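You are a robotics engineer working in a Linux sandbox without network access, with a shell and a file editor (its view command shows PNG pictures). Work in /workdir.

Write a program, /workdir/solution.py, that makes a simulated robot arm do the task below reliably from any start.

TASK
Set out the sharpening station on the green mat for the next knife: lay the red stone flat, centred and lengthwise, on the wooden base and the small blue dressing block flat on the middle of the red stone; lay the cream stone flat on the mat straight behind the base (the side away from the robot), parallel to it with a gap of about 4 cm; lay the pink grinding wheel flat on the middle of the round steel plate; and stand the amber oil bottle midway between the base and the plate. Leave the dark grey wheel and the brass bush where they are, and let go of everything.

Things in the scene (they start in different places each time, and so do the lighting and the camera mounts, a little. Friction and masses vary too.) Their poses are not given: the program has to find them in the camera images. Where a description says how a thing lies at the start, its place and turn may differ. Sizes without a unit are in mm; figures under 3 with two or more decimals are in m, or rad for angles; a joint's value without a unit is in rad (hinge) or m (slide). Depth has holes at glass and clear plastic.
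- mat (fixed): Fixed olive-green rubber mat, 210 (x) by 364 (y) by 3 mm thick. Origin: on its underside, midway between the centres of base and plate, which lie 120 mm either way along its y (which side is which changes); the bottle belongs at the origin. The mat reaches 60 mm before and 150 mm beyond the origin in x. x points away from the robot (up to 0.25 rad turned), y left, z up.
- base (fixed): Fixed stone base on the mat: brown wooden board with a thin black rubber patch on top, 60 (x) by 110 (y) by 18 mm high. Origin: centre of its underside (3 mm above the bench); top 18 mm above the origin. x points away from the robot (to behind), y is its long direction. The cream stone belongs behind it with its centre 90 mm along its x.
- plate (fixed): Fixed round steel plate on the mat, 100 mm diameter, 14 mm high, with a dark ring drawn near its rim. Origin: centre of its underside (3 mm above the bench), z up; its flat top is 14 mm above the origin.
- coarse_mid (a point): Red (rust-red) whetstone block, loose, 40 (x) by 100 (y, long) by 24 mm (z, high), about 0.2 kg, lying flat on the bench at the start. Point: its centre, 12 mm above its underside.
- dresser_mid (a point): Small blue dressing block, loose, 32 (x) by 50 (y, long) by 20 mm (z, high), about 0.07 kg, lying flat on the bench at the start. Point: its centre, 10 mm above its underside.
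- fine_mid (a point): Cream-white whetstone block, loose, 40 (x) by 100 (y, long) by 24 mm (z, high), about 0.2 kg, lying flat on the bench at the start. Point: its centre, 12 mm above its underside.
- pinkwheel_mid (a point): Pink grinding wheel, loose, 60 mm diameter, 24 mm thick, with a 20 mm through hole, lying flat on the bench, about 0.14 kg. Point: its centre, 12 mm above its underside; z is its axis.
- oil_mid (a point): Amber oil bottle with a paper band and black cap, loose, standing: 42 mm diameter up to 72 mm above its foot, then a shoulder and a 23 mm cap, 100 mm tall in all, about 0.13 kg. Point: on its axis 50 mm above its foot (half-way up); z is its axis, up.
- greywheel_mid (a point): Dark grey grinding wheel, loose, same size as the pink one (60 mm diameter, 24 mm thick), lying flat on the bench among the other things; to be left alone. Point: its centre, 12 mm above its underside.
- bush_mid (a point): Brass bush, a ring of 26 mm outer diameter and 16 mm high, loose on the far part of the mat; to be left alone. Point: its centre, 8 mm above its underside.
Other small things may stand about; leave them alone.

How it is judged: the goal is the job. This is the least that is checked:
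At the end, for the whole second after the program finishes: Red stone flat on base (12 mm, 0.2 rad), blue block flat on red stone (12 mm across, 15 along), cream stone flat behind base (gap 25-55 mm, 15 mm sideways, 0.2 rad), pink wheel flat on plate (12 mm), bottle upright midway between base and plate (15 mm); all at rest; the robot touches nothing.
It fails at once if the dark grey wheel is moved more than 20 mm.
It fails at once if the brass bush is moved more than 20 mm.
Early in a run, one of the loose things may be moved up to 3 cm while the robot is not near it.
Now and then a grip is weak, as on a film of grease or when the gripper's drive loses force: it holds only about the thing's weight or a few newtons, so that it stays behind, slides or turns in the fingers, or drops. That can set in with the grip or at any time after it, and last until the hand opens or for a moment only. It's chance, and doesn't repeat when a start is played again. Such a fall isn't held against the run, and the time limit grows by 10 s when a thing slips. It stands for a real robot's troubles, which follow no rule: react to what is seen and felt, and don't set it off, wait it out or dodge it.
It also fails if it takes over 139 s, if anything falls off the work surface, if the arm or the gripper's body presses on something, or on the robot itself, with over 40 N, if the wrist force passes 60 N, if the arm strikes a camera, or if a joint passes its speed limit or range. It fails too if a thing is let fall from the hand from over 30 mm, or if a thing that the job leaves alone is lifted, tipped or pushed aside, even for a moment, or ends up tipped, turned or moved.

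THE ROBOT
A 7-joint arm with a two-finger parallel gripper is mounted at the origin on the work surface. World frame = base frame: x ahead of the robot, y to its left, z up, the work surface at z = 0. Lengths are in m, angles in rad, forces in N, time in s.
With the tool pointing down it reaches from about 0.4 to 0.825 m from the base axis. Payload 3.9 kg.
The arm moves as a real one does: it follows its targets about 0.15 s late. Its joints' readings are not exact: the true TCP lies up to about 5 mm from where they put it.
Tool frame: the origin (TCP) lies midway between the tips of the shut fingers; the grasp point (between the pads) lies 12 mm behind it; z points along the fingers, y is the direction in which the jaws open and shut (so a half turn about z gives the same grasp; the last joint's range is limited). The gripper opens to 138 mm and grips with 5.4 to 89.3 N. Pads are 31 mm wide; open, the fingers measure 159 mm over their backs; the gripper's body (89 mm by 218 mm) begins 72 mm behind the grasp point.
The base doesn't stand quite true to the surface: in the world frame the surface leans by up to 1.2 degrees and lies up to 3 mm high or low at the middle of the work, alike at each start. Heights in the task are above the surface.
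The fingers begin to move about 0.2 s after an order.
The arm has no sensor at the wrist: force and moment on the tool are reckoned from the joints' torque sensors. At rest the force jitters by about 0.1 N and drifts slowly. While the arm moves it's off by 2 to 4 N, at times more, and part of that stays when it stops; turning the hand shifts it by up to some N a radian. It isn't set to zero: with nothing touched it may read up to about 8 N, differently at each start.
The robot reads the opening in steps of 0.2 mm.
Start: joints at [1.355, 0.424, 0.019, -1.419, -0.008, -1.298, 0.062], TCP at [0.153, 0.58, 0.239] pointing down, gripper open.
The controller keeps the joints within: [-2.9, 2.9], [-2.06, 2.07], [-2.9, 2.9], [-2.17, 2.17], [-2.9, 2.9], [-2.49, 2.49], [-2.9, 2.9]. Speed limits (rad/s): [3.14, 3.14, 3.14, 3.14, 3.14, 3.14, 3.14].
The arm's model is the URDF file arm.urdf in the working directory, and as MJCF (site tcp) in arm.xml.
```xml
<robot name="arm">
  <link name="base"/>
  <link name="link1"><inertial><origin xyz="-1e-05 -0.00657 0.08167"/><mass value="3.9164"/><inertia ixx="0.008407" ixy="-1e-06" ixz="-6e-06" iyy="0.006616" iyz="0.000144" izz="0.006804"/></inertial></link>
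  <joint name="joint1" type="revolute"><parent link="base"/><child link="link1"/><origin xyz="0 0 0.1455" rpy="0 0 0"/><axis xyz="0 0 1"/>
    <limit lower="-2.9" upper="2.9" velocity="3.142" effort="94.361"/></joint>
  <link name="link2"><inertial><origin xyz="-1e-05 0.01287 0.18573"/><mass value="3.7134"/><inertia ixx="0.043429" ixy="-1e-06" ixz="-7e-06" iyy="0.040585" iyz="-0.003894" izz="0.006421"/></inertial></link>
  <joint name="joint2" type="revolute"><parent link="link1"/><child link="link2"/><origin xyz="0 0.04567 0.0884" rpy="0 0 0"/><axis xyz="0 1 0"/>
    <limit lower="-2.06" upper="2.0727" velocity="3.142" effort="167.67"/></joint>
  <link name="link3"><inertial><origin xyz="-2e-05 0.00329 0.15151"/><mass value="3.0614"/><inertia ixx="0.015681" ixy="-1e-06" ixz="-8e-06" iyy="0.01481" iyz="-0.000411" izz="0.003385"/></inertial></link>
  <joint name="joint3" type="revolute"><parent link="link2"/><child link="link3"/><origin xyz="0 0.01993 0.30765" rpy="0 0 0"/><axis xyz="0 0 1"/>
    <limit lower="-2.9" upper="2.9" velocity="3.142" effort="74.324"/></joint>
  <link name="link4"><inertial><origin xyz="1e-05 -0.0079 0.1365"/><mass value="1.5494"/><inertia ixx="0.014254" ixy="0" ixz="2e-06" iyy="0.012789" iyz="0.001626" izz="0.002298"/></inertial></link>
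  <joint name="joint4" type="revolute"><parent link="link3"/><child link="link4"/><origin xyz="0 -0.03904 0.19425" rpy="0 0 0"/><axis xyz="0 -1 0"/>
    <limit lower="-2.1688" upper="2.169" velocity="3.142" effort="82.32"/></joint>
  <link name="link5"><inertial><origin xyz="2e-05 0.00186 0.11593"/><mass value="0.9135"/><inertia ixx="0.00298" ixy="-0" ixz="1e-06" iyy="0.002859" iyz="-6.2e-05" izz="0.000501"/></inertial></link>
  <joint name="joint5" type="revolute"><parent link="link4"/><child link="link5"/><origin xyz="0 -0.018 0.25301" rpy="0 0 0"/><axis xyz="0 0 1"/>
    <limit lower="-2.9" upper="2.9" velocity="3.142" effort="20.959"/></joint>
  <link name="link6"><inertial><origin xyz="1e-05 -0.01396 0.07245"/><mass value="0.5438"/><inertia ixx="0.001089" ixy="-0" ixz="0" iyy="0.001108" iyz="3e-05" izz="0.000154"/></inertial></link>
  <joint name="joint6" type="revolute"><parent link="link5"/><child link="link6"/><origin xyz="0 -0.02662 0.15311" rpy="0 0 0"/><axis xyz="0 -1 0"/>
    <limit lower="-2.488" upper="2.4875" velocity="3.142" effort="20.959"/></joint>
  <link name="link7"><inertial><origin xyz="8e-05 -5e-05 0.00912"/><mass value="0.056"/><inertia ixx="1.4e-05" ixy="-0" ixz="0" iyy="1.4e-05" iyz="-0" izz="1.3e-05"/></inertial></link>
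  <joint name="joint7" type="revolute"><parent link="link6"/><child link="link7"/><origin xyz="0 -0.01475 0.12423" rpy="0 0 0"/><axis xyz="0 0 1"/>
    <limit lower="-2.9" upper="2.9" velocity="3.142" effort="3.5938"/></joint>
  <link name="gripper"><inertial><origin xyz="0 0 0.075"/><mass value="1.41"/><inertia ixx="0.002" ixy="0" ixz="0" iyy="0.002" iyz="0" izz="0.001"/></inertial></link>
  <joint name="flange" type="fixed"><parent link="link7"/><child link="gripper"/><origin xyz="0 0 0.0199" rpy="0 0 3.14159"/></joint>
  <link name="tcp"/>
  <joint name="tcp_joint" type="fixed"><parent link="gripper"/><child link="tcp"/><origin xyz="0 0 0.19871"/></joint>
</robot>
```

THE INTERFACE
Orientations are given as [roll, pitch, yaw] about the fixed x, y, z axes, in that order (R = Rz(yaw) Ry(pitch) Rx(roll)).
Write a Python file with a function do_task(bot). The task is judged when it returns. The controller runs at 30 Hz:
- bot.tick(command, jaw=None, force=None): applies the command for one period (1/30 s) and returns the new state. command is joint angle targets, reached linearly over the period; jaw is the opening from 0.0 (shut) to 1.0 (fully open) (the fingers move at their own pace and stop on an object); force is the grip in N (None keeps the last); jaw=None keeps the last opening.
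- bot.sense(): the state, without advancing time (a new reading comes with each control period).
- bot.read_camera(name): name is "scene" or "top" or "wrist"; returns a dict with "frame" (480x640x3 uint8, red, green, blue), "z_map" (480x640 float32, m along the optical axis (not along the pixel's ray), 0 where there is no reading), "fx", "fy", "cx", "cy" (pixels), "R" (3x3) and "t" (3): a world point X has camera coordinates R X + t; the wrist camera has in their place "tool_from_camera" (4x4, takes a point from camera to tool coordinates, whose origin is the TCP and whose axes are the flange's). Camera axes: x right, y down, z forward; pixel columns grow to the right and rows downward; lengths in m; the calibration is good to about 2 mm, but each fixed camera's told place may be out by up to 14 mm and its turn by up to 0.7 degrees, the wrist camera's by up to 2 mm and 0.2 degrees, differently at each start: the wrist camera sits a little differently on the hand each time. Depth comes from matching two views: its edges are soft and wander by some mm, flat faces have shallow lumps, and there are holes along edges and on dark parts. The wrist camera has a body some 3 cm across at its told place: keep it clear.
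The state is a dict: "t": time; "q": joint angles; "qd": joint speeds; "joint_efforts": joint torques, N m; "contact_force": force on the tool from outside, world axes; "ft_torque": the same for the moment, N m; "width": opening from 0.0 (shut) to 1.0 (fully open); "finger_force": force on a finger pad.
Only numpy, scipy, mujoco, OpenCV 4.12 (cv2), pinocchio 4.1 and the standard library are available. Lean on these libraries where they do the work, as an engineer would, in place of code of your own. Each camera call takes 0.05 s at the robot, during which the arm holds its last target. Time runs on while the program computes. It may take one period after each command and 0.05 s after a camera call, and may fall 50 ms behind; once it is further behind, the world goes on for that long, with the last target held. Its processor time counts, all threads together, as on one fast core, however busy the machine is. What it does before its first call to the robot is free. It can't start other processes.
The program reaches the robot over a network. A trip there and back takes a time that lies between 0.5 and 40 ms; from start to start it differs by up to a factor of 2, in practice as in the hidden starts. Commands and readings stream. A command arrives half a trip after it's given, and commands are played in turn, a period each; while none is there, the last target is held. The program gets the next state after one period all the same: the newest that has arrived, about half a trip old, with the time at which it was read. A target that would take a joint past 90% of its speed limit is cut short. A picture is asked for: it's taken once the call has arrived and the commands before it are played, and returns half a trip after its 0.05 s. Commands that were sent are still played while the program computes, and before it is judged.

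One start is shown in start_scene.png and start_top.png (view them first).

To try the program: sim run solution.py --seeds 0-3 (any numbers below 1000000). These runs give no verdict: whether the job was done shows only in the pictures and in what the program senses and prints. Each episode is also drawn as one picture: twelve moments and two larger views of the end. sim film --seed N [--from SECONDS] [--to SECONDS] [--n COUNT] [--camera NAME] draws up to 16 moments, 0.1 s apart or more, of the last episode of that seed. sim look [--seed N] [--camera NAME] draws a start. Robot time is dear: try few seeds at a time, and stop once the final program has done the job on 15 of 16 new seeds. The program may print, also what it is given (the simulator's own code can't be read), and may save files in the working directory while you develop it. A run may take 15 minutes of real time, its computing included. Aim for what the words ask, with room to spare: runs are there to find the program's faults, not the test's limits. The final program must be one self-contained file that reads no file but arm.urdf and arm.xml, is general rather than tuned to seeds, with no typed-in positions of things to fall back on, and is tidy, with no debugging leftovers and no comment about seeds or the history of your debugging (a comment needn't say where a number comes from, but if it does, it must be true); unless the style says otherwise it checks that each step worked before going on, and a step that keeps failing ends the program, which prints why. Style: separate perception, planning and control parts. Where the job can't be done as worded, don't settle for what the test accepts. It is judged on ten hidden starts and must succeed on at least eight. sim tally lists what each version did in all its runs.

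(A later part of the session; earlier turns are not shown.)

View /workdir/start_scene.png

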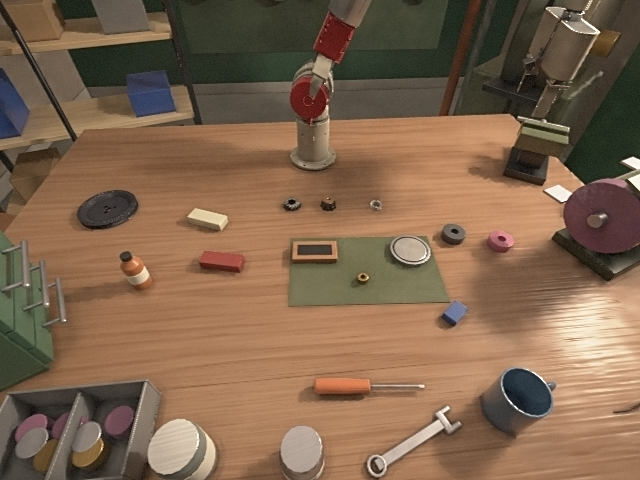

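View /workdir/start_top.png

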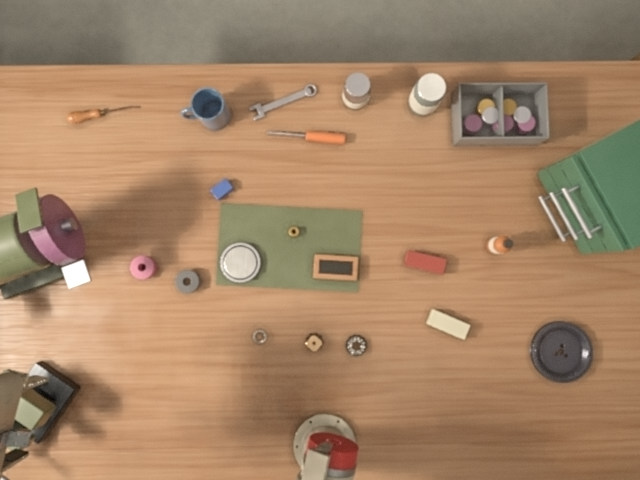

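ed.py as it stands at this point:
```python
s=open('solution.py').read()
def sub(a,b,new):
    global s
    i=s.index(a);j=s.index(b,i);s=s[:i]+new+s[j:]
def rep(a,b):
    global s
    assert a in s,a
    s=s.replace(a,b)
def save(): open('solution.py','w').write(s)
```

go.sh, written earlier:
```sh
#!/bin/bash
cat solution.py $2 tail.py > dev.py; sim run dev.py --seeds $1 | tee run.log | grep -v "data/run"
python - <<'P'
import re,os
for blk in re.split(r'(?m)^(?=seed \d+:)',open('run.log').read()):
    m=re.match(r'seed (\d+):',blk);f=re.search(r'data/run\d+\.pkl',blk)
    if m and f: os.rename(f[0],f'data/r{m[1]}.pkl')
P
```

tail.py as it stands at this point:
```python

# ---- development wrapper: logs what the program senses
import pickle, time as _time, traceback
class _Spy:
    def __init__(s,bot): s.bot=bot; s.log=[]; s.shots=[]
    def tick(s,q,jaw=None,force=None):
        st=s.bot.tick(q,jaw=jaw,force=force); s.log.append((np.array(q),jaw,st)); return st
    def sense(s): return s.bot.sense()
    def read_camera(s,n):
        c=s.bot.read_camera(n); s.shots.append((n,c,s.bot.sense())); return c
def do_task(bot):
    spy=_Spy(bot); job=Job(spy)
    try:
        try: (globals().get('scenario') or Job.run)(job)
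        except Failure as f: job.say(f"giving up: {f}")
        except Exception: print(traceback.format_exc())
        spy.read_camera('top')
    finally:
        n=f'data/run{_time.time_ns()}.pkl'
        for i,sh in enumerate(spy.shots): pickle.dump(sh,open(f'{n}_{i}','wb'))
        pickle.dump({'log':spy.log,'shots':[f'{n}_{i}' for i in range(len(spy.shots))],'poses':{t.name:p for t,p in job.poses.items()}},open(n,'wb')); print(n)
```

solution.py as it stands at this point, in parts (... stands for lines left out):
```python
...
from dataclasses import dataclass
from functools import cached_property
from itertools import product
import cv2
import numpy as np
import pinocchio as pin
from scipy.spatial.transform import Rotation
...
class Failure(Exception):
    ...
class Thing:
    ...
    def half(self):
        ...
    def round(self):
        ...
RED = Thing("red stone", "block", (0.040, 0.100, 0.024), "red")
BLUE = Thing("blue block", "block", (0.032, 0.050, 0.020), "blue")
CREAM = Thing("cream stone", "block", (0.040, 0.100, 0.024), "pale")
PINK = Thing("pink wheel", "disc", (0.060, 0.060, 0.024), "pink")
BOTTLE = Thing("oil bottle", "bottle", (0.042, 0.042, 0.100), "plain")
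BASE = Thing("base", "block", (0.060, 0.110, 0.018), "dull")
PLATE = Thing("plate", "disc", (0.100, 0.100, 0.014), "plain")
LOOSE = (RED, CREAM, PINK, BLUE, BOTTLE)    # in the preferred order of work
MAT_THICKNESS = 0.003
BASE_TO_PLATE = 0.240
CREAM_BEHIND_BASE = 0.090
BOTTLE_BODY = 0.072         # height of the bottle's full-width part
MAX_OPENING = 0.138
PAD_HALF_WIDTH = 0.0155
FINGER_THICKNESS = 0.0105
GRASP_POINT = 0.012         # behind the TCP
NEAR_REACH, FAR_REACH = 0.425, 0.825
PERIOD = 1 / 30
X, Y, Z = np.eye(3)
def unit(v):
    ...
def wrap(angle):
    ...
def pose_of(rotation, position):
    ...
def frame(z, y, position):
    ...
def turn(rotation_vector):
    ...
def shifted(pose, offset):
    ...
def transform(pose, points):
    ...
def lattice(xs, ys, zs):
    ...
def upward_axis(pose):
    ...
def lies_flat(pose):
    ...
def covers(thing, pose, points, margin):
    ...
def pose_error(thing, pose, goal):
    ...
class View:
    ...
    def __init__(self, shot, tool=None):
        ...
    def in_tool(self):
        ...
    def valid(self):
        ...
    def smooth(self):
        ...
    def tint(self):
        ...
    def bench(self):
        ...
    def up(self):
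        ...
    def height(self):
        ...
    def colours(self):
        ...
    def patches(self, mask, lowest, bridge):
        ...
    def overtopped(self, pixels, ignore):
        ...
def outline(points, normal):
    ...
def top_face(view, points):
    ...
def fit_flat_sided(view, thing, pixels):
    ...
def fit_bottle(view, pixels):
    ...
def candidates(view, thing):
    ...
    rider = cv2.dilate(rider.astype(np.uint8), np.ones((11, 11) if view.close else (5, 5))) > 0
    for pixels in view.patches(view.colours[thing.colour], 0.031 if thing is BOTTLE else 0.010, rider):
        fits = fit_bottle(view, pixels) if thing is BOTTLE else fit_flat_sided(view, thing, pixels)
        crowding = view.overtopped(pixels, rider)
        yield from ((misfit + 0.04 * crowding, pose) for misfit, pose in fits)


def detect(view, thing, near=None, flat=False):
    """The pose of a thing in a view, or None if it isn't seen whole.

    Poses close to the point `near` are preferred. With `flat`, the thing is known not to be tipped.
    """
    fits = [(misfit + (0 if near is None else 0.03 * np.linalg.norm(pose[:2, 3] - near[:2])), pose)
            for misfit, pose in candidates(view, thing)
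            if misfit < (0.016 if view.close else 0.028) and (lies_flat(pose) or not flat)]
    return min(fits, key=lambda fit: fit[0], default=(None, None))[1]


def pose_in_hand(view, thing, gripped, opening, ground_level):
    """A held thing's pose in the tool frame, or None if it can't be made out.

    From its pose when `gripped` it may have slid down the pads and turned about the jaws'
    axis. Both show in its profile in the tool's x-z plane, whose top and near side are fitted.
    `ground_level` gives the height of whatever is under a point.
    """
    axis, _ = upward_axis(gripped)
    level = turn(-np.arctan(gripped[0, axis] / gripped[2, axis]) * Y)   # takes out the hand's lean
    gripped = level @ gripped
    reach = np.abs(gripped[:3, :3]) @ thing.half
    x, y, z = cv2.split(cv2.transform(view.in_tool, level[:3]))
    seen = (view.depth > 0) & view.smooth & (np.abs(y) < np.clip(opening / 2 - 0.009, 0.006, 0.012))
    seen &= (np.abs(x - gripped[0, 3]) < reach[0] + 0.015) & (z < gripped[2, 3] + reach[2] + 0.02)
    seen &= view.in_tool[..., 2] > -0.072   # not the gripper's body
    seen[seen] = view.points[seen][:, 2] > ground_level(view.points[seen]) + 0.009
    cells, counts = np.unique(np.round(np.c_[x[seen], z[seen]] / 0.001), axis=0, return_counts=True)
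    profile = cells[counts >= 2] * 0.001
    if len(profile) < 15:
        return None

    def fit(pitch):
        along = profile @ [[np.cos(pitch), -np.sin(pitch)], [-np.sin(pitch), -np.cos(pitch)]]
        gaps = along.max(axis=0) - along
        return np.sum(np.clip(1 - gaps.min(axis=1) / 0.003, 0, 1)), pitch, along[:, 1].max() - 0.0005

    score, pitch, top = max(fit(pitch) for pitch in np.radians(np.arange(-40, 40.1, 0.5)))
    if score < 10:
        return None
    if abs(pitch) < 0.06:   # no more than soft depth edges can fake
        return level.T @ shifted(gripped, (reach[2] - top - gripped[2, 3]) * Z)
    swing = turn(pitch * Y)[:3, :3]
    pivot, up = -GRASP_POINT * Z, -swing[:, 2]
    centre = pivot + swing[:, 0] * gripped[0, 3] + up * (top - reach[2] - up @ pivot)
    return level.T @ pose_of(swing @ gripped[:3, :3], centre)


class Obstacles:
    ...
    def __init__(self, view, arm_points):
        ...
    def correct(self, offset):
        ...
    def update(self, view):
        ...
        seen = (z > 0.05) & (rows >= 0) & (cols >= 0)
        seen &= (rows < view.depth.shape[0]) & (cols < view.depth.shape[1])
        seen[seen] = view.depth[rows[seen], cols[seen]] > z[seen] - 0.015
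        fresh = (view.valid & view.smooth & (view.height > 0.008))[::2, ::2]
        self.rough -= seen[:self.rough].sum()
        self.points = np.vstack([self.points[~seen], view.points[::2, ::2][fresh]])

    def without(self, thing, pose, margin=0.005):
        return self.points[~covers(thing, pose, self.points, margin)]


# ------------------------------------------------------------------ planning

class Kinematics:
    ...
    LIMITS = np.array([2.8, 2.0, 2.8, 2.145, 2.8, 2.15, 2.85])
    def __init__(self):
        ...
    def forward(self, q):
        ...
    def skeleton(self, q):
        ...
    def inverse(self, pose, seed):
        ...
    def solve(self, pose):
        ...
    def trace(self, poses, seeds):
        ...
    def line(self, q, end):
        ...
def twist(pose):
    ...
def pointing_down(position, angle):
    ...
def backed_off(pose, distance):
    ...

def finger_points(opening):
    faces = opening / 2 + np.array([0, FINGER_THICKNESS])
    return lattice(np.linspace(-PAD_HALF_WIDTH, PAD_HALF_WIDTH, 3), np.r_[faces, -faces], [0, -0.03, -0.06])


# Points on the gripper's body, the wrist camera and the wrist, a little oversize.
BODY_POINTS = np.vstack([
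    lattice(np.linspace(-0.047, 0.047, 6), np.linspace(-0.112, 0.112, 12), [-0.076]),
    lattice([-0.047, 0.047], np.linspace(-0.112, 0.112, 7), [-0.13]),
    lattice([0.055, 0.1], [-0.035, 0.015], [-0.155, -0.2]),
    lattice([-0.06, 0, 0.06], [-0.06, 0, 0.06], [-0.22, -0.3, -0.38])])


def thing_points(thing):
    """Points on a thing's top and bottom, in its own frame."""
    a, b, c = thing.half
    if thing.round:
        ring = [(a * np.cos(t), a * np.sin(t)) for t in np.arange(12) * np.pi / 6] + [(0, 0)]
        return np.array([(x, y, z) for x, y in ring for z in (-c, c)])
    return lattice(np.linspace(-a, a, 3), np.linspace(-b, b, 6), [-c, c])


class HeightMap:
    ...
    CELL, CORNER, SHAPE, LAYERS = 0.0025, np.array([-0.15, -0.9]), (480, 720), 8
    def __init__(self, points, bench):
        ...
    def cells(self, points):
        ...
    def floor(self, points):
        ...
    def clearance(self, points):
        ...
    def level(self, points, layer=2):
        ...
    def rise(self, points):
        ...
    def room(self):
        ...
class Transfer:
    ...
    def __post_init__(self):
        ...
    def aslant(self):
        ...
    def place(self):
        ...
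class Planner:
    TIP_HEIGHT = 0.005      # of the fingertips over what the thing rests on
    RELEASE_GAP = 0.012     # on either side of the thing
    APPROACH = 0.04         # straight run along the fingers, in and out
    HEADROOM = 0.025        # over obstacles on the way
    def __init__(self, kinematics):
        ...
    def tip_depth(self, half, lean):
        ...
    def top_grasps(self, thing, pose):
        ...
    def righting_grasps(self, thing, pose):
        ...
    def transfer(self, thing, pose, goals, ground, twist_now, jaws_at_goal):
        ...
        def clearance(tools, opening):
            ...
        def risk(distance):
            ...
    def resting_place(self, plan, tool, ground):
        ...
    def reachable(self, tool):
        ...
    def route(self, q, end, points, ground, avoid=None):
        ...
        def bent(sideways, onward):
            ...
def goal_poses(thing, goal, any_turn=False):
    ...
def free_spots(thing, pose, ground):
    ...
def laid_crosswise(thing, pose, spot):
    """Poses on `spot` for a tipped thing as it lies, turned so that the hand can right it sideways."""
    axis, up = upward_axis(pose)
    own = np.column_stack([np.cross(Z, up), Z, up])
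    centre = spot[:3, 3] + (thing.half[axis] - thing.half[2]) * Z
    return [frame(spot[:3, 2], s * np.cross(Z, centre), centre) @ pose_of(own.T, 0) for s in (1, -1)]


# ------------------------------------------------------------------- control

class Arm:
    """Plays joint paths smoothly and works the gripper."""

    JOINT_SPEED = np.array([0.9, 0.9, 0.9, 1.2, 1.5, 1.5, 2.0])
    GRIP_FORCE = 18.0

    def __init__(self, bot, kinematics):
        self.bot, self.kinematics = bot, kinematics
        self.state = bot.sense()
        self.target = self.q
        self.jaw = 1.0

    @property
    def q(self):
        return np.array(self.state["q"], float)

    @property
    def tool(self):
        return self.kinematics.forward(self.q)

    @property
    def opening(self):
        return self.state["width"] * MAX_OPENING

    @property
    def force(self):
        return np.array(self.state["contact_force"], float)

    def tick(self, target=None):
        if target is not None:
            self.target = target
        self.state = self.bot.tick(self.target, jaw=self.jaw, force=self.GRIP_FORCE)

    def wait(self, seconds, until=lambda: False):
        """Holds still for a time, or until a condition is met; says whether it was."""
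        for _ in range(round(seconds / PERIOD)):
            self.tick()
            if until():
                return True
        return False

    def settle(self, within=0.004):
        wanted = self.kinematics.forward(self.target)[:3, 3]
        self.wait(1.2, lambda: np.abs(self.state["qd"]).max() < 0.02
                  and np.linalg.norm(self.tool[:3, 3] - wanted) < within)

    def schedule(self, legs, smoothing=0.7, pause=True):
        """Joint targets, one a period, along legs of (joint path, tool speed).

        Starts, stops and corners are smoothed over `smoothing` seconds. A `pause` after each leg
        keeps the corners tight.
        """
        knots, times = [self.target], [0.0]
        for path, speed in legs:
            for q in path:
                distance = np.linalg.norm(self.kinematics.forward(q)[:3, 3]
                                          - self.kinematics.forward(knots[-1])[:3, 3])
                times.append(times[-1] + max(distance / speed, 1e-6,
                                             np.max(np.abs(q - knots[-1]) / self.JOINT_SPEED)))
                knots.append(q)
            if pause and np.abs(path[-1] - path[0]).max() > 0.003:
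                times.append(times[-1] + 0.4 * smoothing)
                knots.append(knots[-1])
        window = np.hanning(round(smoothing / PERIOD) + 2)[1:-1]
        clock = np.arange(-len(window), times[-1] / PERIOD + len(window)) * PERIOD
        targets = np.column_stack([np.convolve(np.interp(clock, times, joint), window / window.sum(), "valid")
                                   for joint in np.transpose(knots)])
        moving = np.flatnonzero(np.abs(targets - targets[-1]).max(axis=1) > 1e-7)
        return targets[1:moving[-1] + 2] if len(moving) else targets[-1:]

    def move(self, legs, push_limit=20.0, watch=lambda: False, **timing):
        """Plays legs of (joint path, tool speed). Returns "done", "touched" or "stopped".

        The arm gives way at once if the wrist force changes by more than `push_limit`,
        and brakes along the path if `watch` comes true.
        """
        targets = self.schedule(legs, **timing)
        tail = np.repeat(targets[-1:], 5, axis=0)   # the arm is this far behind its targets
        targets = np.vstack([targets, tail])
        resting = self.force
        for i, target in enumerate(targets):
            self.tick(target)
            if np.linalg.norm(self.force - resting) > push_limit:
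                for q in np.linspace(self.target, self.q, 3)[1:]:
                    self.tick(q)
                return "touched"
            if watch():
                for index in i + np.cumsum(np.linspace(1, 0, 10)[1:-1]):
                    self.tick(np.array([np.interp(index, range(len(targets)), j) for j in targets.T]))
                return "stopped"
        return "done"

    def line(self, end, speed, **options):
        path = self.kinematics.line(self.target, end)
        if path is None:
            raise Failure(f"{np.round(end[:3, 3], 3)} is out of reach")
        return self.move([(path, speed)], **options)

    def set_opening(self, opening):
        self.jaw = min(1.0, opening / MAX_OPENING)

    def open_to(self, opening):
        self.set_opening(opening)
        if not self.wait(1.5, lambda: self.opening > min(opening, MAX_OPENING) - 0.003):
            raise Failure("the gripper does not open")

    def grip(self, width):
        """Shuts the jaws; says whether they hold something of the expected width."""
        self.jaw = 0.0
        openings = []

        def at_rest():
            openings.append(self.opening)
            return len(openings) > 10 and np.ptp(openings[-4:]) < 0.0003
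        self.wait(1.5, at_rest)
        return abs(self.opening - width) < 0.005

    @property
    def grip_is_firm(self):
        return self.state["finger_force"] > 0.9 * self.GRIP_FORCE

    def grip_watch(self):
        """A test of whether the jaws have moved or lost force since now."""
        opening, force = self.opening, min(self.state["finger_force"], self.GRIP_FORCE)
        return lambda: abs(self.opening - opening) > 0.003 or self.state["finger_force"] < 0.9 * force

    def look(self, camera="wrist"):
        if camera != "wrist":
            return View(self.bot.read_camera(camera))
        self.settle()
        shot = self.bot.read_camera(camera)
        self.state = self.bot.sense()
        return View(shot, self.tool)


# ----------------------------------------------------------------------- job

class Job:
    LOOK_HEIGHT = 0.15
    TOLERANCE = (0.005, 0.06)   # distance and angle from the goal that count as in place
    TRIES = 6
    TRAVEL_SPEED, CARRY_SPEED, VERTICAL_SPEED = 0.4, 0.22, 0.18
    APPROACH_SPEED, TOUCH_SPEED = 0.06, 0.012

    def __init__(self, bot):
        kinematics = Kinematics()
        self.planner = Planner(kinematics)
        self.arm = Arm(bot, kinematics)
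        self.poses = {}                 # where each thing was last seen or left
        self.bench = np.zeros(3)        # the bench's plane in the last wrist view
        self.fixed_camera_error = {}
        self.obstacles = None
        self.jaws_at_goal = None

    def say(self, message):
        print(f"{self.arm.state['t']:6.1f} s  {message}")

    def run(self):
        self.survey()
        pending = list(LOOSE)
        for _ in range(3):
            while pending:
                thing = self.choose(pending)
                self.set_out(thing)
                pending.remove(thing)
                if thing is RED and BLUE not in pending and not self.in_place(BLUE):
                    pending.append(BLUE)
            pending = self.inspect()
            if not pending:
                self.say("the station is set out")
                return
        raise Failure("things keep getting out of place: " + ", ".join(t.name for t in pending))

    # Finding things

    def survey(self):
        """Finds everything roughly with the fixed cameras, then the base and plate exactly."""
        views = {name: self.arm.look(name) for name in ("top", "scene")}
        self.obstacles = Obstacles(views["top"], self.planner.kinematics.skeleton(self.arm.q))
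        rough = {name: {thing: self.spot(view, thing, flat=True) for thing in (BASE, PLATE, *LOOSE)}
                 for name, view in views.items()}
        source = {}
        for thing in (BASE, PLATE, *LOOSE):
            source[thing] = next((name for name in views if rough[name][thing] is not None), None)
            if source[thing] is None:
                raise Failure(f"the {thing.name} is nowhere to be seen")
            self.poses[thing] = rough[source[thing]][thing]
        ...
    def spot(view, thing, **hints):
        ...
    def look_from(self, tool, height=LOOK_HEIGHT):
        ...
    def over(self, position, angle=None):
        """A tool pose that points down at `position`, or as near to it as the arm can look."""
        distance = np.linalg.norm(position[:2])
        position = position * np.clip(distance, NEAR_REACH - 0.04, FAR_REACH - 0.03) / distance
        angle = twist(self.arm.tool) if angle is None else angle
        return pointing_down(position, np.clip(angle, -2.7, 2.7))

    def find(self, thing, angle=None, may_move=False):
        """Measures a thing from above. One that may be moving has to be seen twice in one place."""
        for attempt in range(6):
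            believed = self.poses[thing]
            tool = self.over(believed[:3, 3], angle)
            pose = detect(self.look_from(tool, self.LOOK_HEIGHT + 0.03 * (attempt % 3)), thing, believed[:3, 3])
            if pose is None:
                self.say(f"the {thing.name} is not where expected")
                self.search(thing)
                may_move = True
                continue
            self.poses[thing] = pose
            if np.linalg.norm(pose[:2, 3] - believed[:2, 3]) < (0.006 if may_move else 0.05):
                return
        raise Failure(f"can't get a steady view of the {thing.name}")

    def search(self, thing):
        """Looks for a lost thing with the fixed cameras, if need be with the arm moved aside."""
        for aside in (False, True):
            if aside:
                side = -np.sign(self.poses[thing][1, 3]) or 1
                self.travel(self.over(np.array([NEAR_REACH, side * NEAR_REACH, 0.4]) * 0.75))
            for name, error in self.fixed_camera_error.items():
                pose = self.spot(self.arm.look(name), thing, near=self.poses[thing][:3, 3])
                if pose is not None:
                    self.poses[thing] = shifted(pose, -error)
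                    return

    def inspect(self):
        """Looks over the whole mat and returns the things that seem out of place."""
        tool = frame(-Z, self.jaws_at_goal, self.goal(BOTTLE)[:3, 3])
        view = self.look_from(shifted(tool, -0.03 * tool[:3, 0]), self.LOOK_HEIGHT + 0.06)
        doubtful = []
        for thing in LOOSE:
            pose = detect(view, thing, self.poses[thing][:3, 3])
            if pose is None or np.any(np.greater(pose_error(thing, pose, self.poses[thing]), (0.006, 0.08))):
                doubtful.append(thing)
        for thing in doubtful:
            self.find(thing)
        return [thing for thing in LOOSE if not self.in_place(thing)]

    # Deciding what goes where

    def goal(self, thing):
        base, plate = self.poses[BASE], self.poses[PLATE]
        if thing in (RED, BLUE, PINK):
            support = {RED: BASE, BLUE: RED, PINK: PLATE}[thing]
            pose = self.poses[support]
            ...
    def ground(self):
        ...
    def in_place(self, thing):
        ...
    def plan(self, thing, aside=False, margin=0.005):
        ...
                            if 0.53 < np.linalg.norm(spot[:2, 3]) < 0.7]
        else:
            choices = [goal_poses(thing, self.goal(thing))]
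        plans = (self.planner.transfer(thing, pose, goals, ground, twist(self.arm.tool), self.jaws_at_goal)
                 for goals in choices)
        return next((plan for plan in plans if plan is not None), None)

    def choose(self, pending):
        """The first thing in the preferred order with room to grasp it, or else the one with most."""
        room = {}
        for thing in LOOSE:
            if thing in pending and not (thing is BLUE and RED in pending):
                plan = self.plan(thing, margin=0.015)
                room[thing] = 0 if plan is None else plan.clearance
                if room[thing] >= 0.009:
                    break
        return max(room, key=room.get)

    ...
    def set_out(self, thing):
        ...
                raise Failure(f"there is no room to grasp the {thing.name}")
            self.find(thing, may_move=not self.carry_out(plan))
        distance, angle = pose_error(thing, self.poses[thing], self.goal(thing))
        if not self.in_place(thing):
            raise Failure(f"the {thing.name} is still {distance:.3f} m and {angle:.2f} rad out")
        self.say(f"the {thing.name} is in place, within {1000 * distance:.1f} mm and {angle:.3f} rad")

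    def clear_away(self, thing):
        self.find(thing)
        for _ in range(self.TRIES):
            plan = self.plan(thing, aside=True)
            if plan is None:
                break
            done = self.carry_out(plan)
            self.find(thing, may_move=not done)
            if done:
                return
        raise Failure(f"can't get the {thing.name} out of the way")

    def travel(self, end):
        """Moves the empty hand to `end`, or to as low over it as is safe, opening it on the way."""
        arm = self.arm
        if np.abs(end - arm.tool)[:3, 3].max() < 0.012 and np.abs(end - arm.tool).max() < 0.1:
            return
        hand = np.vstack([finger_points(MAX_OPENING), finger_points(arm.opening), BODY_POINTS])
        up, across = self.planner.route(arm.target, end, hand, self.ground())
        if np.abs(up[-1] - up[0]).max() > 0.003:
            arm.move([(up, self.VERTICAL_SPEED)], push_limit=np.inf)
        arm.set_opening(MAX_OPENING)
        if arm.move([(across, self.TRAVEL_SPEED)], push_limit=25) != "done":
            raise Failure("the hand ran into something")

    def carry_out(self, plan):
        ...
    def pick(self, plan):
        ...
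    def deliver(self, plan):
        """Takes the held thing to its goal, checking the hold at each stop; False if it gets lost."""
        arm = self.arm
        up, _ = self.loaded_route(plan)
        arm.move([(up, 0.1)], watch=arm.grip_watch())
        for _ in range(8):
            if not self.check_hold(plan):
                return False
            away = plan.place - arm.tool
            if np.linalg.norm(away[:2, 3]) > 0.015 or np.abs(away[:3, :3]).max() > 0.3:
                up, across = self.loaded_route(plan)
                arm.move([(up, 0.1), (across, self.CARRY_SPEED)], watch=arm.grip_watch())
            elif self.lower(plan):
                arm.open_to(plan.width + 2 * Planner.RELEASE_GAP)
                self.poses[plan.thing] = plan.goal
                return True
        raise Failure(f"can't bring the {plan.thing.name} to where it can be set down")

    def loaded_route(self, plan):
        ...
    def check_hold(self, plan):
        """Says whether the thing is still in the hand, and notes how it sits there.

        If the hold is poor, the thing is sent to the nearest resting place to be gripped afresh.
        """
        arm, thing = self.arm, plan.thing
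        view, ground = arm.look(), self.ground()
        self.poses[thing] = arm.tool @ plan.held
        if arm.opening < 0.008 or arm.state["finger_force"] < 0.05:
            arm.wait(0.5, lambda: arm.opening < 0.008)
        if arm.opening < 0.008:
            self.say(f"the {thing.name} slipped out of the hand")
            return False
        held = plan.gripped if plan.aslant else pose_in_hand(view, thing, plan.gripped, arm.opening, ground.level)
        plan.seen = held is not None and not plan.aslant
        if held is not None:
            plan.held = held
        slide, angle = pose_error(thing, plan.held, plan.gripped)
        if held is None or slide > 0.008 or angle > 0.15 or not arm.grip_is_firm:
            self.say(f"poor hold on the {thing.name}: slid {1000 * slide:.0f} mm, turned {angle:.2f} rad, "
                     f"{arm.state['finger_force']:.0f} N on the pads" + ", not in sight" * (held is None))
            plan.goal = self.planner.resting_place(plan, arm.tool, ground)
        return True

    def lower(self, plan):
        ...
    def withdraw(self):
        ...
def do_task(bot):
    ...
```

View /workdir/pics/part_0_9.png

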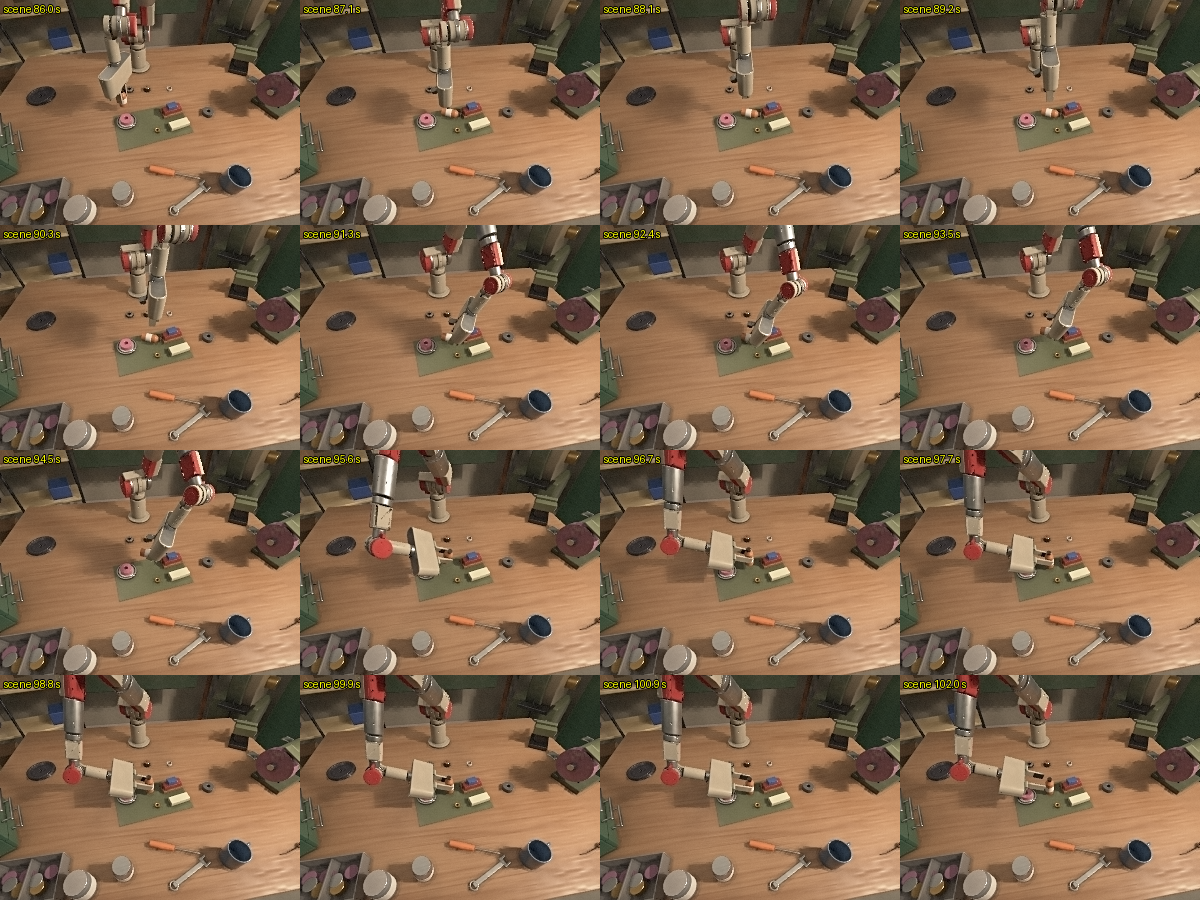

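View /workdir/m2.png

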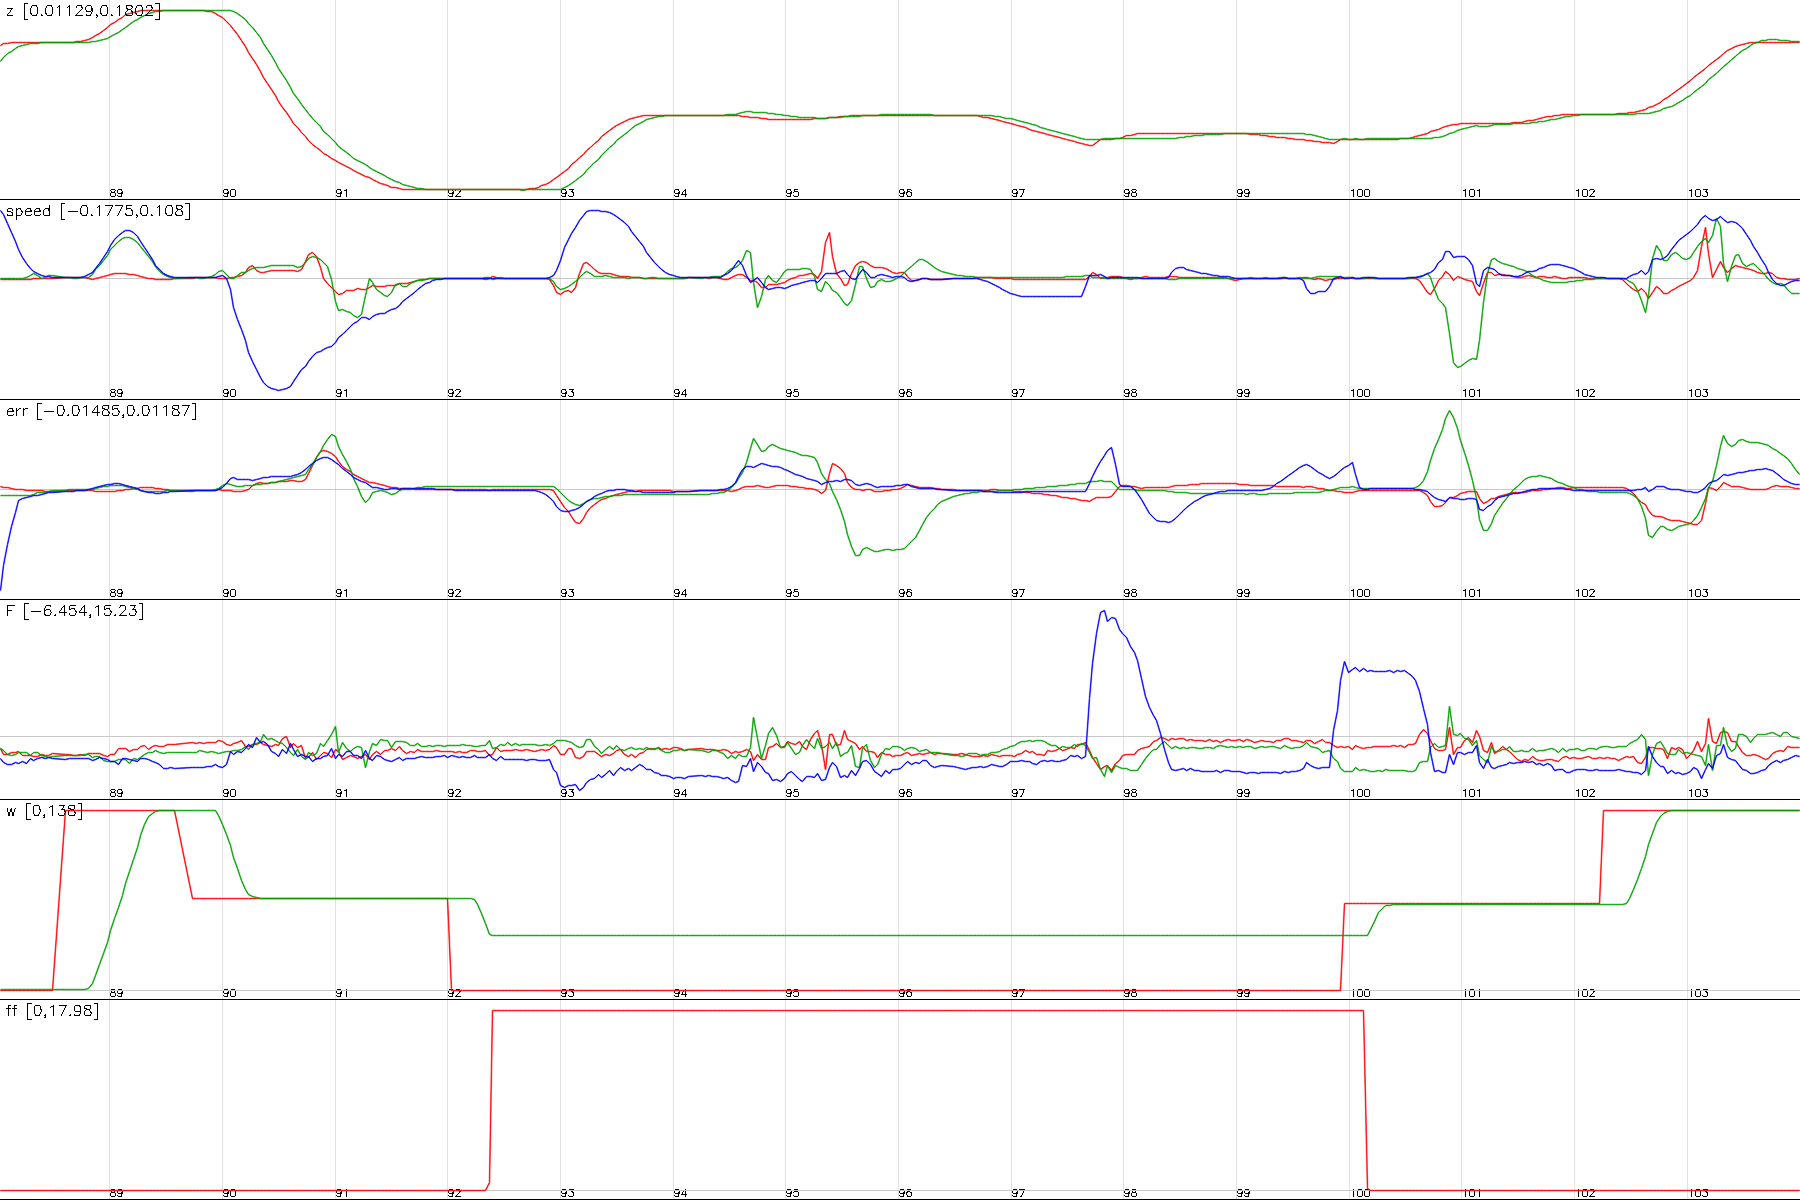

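```bash
cd /workdir; python - <<'E'
from ed import *
sub("BODY_POINTS = np.vstack([","def thing_points",'''BODY_POINTS = np.vstack([
    lattice(np.linspace(-0.05, 0.05, 6), np.linspace(-0.112, 0.112, 12), [-0.076]),
    lattice([-0.05, 0.05], np.linspace(-0.112, 0.112, 9), np.linspace(-0.09, -0.195, 8)),
    lattice([0.05, 0.075, 0.1], [-0.035, -0.01, 0.015], [-0.155, -0.18, -0.205]),
    lattice([-0.06, 0, 0.06], [-0.06, -0.02, 0.02, 0.06], np.linspace(-0.22, -0.4, 5))])


''')
sub("def detect(view","def pose_in_hand",'''def detect(view, thing, near=None, flat=False):
    """The pose of a thing in a view, or None if it isn't seen whole.

    With `near`, it is sought around that point only. With `flat`, it is known not to have tipped over.
    """
    fits = []
    for misfit, pose in candidates(view, thing):
        distance = 0 if near is None else np.linalg.norm(pose[:2, 3] - near[:2])
        allowed = 0.016 if view.close or not lies_flat(pose) else 0.028
        if misfit < allowed and distance < 0.45 and (lies_flat(pose) or not flat):
            fits.append((misfit + 0.02 * distance, pose))
    return min(fits, key=lambda fit: fit[0], default=(None, None))[1]


''')
rep('''    def without(self, thing''','''    def add(self, points):
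        self.points = np.vstack([self.points, points])

    def without(self, thing''')
sub("    def run(self):","    # Finding things",'''    def run(self):
        self.survey()
        pending = list(LOOSE)
        for _ in range(3):
            self.work_through(pending)
            pending = self.inspect()
            if not pending:
                self.say("the station is set out")
                return
        raise Failure("things keep getting out of place: " + ", ".join(thing.name for thing in pending))

    def work_through(self, pending):
        """Sets out the pending things. One that is hemmed in waits until the others are done."""
        waiting = set()
        while pending:
            ready = [thing for thing in pending if not (thing is BLUE and RED in pending)]
            thing = self.choose([thing for thing in ready if thing not in waiting] or ready)
            if not self.set_out(thing, may_wait=thing not in waiting and len(ready) > 1):
                waiting.add(thing)
                continue
            pending.remove(thing)
            if thing is RED and BLUE not in pending and not self.in_place(BLUE):
                pending.append(BLUE)

''')
sub("    def find(self","    def inspect(",'''    def find(self, thing, angle=None, may_move=False):
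        """Measures a thing from above. One that may be moving has to be seen twice in one place."""
        last_known = self.poses[thing][:3, 3]
        for attempt in range(7):
            believed = self.poses[thing][:3, 3]
            view = self.look_from(self.over(believed, angle), self.LOOK_HEIGHT + 0.03 * (attempt % 3))
            pose = detect(view, thing, believed)
            if pose is None:
                self.say(f"the {thing.name} is not where expected")
                self.search(thing, last_known, step_aside=attempt in (1, 4))
                angle, may_move = wrap(twist(view.tool) + attempt), True
                continue
            self.poses[thing] = pose
            if np.linalg.norm((pose[:3, 3] - believed)[:2]) < (0.006 if may_move else 0.05):
                return
        raise Failure(f"can't get a steady view of the {thing.name}")

    def search(self, thing, near, step_aside):
        """Looks for a lost thing with the fixed cameras, if asked with the arm out of their way."""
        if step_aside:
            self.travel(pointing_down(np.array([0.3, -np.copysign(0.3, near[1]), 0.3]), twist(self.arm.tool) / 2))
        pose = self.sight(thing, near=near)
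        if pose is not None:
            self.poses[thing] = pose

    def sight(self, thing, **hints):
        """A thing's rough pose from the first fixed camera that sees it now, or None."""
        for name, error in self.fixed_camera_error.items():
            pose = self.spot(self.arm.look(name), thing, **hints)
            if pose is not None:
                return shifted(pose, -error)
        return None

    def track_bottle(self):
        """Notes whether the bottle has been moved: it is the one loose thing tall enough to run into."""
        if self.in_place(BOTTLE):
            return
        pose = self.sight(BOTTLE, near=self.poses[BOTTLE][:3, 3], flat=True)
        if pose is not None and np.linalg.norm((pose - self.poses[BOTTLE])[:2, 3]) > 0.015:
            self.poses[BOTTLE] = pose
            self.obstacles.add(transform(pose, thing_points(BOTTLE)))

''')
sub("    def choose(self","    def clear_away(",'''    def choose(self, ready):
        """The first thing in the preferred order with room to grasp it, or else the one with most."""
        self.track_bottle()
        room = {}
        for thing in sorted(ready, key=LOOSE.index):
            plan = self.plan(thing, margin=self.ROUGH_MARGIN)
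            room[thing] = 0 if plan is None else plan.clearance
            if room[thing] >= 0.009:
                break
        return max(room, key=room.get)

    # Moving things

    def set_out(self, thing, may_wait=False):
        """Puts a thing in its place, going over it again until it is seen to be there.

        Returns False if it is hemmed in and `may_wait`.
        """
        plan = self.plan(thing, margin=self.ROUGH_MARGIN)
        self.find(thing, None if plan is None else twist(plan.pick))
        for _ in range(self.TRIES):
            if self.in_place(thing):
                break
            if thing is RED and covers(RED, self.poses[RED], self.poses[BLUE][None, :3, 3] - 0.02 * Z, 0.01).all():
                self.clear_away(BLUE)
                self.find(RED)
            plan = self.plan(thing)
            if plan is not None and not plan.aslant and abs(plan.pick[:3, 1] @ self.arm.tool[:3, 1]) < 0.7:
                self.find(thing, twist(plan.pick))     # the last view didn't cover all the hand will
                plan = self.plan(thing)
            if plan is None and not (may_wait and lies_flat(self.poses[thing])):
                plan = self.plan(thing, aside=True)
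            if plan is None and may_wait:
                self.say(f"the {thing.name} is hemmed in and has to wait")
                return False
            if plan is None:
                raise Failure(f"there is no room to grasp the {thing.name}")
            self.find(thing, may_move=not self.carry_out(plan))
        distance, angle = pose_error(thing, self.poses[thing], self.goal(thing))
        if not self.in_place(thing):
            raise Failure(f"the {thing.name} is still {distance:.3f} m and {angle:.2f} rad out")
        self.say(f"the {thing.name} is in place, within {1000 * distance:.1f} mm and {angle:.3f} rad")
        return True

''')
rep("    TRIES = 6\n","    ROUGH_MARGIN = 0.015        # how far out a pose from a fixed camera may be\n    TRIES = 6\n")
rep('''        if np.abs(end - arm.tool)[:3, 3].max() < 0.012 and np.abs(end - arm.tool).max() < 0.1:
            return
''','''        if np.abs(end - arm.tool)[:3, 3].max() < 0.012 and np.abs(end - arm.tool).max() < 0.1:
            arm.open_to(max(arm.opening, 0.055))    # shut fingers would hide what is under them
            return
''')
rep('''        if arm.move([(across, self.TRAVEL_SPEED)], push_limit=25) != "done":
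            raise Failure("the hand ran into something")
''','''        if arm.move([(across, self.TRAVEL_SPEED)], push_limit=25) != "done":
            raise Failure("the hand ran into something")
''')
rep('''        arm = self.arm
        up, _ = self.loaded_route(plan)
''','''        arm = self.arm
        if plan.thing is not BOTTLE:
            self.track_bottle()
        up, _ = self.loaded_route(plan)
''')
rep('''                arm.move([(up, 0.1), (across, self.CARRY_SPEED)], watch=arm.grip_watch())
''','''                if arm.move([(up, 0.1), (across, self.CARRY_SPEED)], watch=arm.grip_watch()) == "touched":
                    self.say(f"touched something while carrying the {plan.thing.name}")
                    arm.line(shifted(arm.tool, 0.04 * Z), 0.1, push_limit=np.inf)
''')
rep('''        view, ground = arm.look(), self.ground()
        self.poses[thing] = arm.tool @ plan.held
        if arm.opening < 0.008 or arm.state["finger_force"] < 0.05:
            arm.wait(0.5, lambda: arm.opening < 0.008)
        if arm.opening < 0.008:
            self.say(f"the {thing.name} slipped out of the hand")
            return False
''','''        arm.settle()
        if arm.state["finger_force"] < 0.05:    # the jaws may still be shutting
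            arm.wait(0.6, lambda: arm.opening < 0.008)
        self.poses[thing] = arm.tool @ plan.held
        if arm.opening < 0.008:
            self.say(f"the {thing.name} slipped out of the hand")
            return False
        view, ground = arm.look(), self.ground()
''')
save()
t=open('tail.py').read()
t=t.replace("        spy.read_camera('top')\n","""        job.travel(pointing_down(np.array([0.15,0.5,0.25]),0)); job.arm.settle()
        v0,v1=View(spy.shots[0][1]),View(spy.read_camera('top'))
        b,p=Job.spot(v0,BASE,flat=True),Job.spot(v0,PLATE,flat=True); b=b if b[0,0]>0 else b@turn(np.pi*Z)
        want={RED:b[:3,3],BLUE:b[:3,3],CREAM:b[:3,3]+0.09*b[:3,0],PINK:p[:3,3],BOTTLE:(b+p)[:3,3]/2}
        o=[]
        for th,w in want.items():
            s=Job.spot(v1,th); o.append(f"{th.name[:4]} {None if s is None else np.round(1000*(s[:3,3]-w)[:2]).tolist()}")
        print('top-camera check:',*o)
""")
open('tail.py','w').write(t)
E
python t_plan.py 1 200 tipped | tail -12; ./go.sh 7,9 sc2.py; ./go.sh 0,1,3,8
```

```text
seed 7: ran (98.25 s, 2.46 s of it while the program computed)
  peaks (forces smoothed over 0.04 s; joint_speed as a share of its limit): {'wrist_N': 13.56, 'joint_speed': 0.65}
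  printed:
      17.2 s  done touched [0.1 0.2 0. ] in hand [ 0.   0.  -0.5]
      19.4 s  the red stone is in place, within 0.9 mm and 0.011 rad
      31.5 s  done touched [0.1 0.1 0.5] in hand [ 0.   0.  -0.5]
      33.7 s  the cream stone is in place, within 1.1 mm and 0.012 rad
      40.2 s  will drop from tool z 0.049
      43.2 s  the pink wheel slipped out of the hand
      58.0 s  done done [ 0.1 -0.2 -3.7] in hand [0.  0.  3.7]
      60.1 s  the pink wheel is in place, within 0.8 mm and 0.001 rad
      67.0 s  will drop from tool z 0.075
      69.4 s  the blue block slipped out of the hand
      75.5 s  poor hold on the blue block: slid 1 mm, turned 0.00 rad, 5 N on the pads
      78.9 s  done touched [0.2 0.1 0.6] in hand [0.  0.  1.5]
      80.9 s  the blue block is in place, within 1.5 mm and 0.021 rad
      88.0 s  will drop from tool z 0.128
      90.6 s  the oil bottle slipped out of the hand
      93.9 s  giving up: there is no room to grasp the oil bottle
    top-camera check: red  None blue [0.0, -0.0] crea [3.0, -3.0] pink [-2.0, 4.0] oil  [70.0, 18.0]
seed 9: ran (121.52 s, 1.56 s of it while the program computed)
  peaks (forces smoothed over 0.04 s; joint_speed as a share of its limit): {'wrist_N': 13.78, 'joint_speed': 0.64}
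  printed:
      16.3 s  done touched [-0.1  0.3  0.3] in hand [ 0.   0.  -0.5]
      18.5 s  the red stone is in place, within 0.5 mm and 0.013 rad
      33.5 s  done touched [0.4 0.1 0.3] in hand [ 0.   0.  -0.5]
      35.7 s  the cream stone is in place, within 1.1 mm and 0.005 rad
      42.2 s  will drop from tool z 0.049
      45.2 s  the pink wheel slipped out of the hand
      56.4 s  done done [ 0.1 -0.1 -2.7] in hand [ 0.   0.  -0.5]
      58.6 s  the pink wheel is in place, within 1.7 mm and 0.001 rad
      64.3 s  poor hold on the blue block: slid 1 mm, turned 0.00 rad, 6 N on the pads
      66.7 s  done done [ 2.   1.8 -1.1] in hand [ 0.   0.  -0.5]
      71.7 s  will drop from tool z 0.074
      73.6 s  the blue block slipped out of the hand
      85.4 s  done touched [0.3 0.1 0.2] in hand [ 0.   0.  -0.5]
      87.4 s  the blue block is in place, within 1.6 mm and 0.004 rad
      94.2 s  will drop from tool z 0.080
      98.7 s  poor hold on the oil bottle: slid 41 mm, turned 0.08 rad, 19 N on the pads
      99.8 s  poor hold on the oil bottle: slid 46 mm, turned 0.19 rad, 17 N on the pads
     101.6 s  poor hold on the oil bottle: slid 43 mm, turned 0.10 rad, 17 N on the pads
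     103.6 s  done touched [0.7 0.3 3.3] in hand [ 4.5  0.  42.9]
     113.9 s  done touched [ 0.1 -0.3  0.9] in hand [ 0.   0.  -1.5]
     115.9 s  the oil bottle is in place, within 2.0 mm and 0.001 rad
     117.1 s  the station is set out
    top-camera check: red  None blue [2.0, 0.0] crea [6.0, 3.0] pink [-0.0, -1.0] oil  [0.0, -1.0]
seed 7 drawn, picture: /workdir/pics/film_30_7.png
seed 9 drawn, picture: /workdir/pics/film_30_9.png
2 run
seed 0: ran (83.43 s, 1.18 s of it while the program computed)
  peaks (forces smoothed over 0.04 s; joint_speed as a share of its limit): {'wrist_N': 12.35, 'joint_speed': 0.64}
  printed:
      16.4 s  done touched [0.2 0.3 0.1] in hand [ 0.   0.  -0.5]
      18.6 s  the red stone is in place, within 0.5 mm and 0.006 rad
      31.6 s  done touched [ 0.  -0.2  1. ] in hand [ 0.   0.  -1.2]
      33.8 s  the cream stone is in place, within 1.5 mm and 0.013 rad
      46.8 s  done touched [-0.1  0.3 -0.2] in hand [ 0.   0.  -0.5]
      49.0 s  the pink wheel is in place, within 1.2 mm and 0.001 rad
      62.2 s  done touched [0.2 0.3 0.2] in hand [ 0.   0.  -0.5]
      64.1 s  the blue block is in place, within 0.8 mm and 0.024 rad
      75.6 s  done touched [ 0.   0.4 -0.1] in hand [ 0.   0.  -0.4]
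      77.7 s  the oil bottle is in place, within 1.8 mm and 0.001 rad
      78.9 s  the station is set out
    top-camera check: red  None blue [0.0, -2.0] crea [-0.0, -3.0] pink [-2.0, 1.0] oil  [-2.0, 0.0]
seed 1: ran (88.19 s, 1.28 s of it while the program computed)
  peaks (forces smoothed over 0.04 s; joint_speed as a share of its limit): {'wrist_N': 8.6, 'joint_speed': 0.31}
  printed:
      15.2 s  done touched [ 0.3 -0.1  0.8] in hand [ 0.   0.  -1.2]
      17.4 s  the red stone is in place, within 2.3 mm and 0.003 rad
      36.0 s  done touched [ 0.1 -0.2  0.9] in hand [ 0.   0.  -1.2]
      38.2 s  the cream stone is in place, within 1.5 mm and 0.013 rad
      50.5 s  done touched [-0.1 -0.2 -1.3] in hand [ 0.   0.  -0.5]
      52.6 s  the pink wheel is in place, within 1.4 mm and 0.001 rad
      65.2 s  done touched [ 0.3  0.3 -0.1] in hand [ 0.   0.  -0.5]
      67.2 s  the blue block is in place, within 1.8 mm and 0.000 rad
      78.3 s  done touched [0.3 0.3 0.2] in hand [ 0.   0.  -0.5]
      80.4 s  the oil bottle is in place, within 2.1 mm and 0.001 rad
      83.2 s  the station is set out
    top-camera check: red  [-1.0, -0.0] blue [2.0, 2.0] crea [-1.0, -1.0] pink [-1.0, -2.0] oil  [0.0, -1.0]
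seed 3: ran (78.19 s, 1.42 s of it while the program computed)
  peaks (forces smoothed over 0.04 s; joint_speed as a share of its limit): {'wrist_N': 13.14, 'joint_speed': 0.57}
  printed:
      16.7 s  done touched [ 0.  -0.1  0.8] in hand [ 0.   0.  -1.2]
      18.8 s  the red stone is in place, within 0.6 mm and 0.001 rad
      31.1 s  done touched [0.2 0.3 0.8] in hand [ 0.   0.  -1.2]
      33.4 s  the cream stone is in place, within 1.8 mm and 0.004 rad
      44.5 s  done touched [ 0.3  0.1 -0.2] in hand [ 0.   0.  -0.5]
      46.7 s  the pink wheel is in place, within 0.7 mm and 0.001 rad
      57.5 s  done touched [ 0.1 -0.5  0.9] in hand [ 0.   0.  -1.5]
      59.5 s  the blue block is in place, within 1.0 mm and 0.004 rad
      70.6 s  done touched [ 0.1 -0.3  1.1] in hand [ 0.   0.  -1.5]
      72.7 s  the oil bottle is in place, within 0.8 mm and 0.000 rad
      73.9 s  the station is set out
    top-camera check: red  None blue [-3.0, 2.0] crea [-2.0, 3.0] pink [-0.0, -0.0] oil  [1.0, -2.0]
seed 8: ran (83.53 s, 1.41 s of it while the program computed)
  peaks (forces smoothed over 0.04 s; joint_speed as a share of its limit): {'wrist_N': 11.68, 'joint_speed': 0.64}
  printed:
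      16.0 s  done touched [0.1 0.2 0.8] in hand [ 0.   0.  -1.2]
      18.1 s  the red stone is in place, within 0.6 mm and 0.003 rad
      30.7 s  done done [ 0.4 -0.1 -2.3] in hand [ 0.   0.  -0.5]
      32.8 s  the pink wheel is in place, within 0.7 mm and 0.001 rad
      44.9 s  done touched [ 0.6  0.1 -0.1] in hand [ 0.   0.  -0.5]
      46.8 s  the blue block is in place, within 1.4 mm and 0.003 rad
      59.7 s  done touched [0.2 0.1 0.9] in hand [0.  0.  1.5]
      61.7 s  the oil bottle is in place, within 0.9 mm and 0.001 rad
      73.3 s  done touched [ 0.6 -0.2  0.6] in hand [ 0.   0.  -1.2]
      75.5 s  the cream stone is in place, within 1.5 mm and 0.015 rad
      79.4 s  the station is set out
    top-camera check: red  None blue [2.0, 0.0] crea [1.0, 3.0] pink [1.0, -1.0] oil  [1.0, -3.0]
seed 0 drawn, picture: /workdir/pics/film_34_0.png
seed 1 drawn, picture: /workdir/pics/film_34_1.png
seed 3 drawn, picture: /workdir/pics/film_34_3.png
seed 8 drawn, picture: /workdir/pics/film_34_8.png
4 run
Traceback (most recent call last):
  File "/workdir/t_plan.py", line 36, in <module>
    bot.obj=plan.width;j.pick(plan);stage='deliver';j.deliver(plan);stage='withdraw';j.withdraw();stage='look'
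                                                    ~~~~~~~~~^^^^^^
  File "/workdir/solution.py", line 1216, in deliver
    self.track_bottle()
    ~~~~~~~~~~~~~~~~~^^
  File "/workdir/solution.py", line 1053, in track_bottle
    if self.in_place(BOTTLE):
       ~~~~~~~~~~~~~^^^^^^^^
  File "/workdir/solution.py", line 1093, in in_place
    return np.all(np.less(pose_error(thing, self.poses[thing], self.goal(thing)), self.TOLERANCE))
                                            ~~~~~~~~~~^^^^^^^
KeyError: Thing(name='oil bottle', shape='bottle', size=(0.042, 0.042, 0.1), colour='plain')
```

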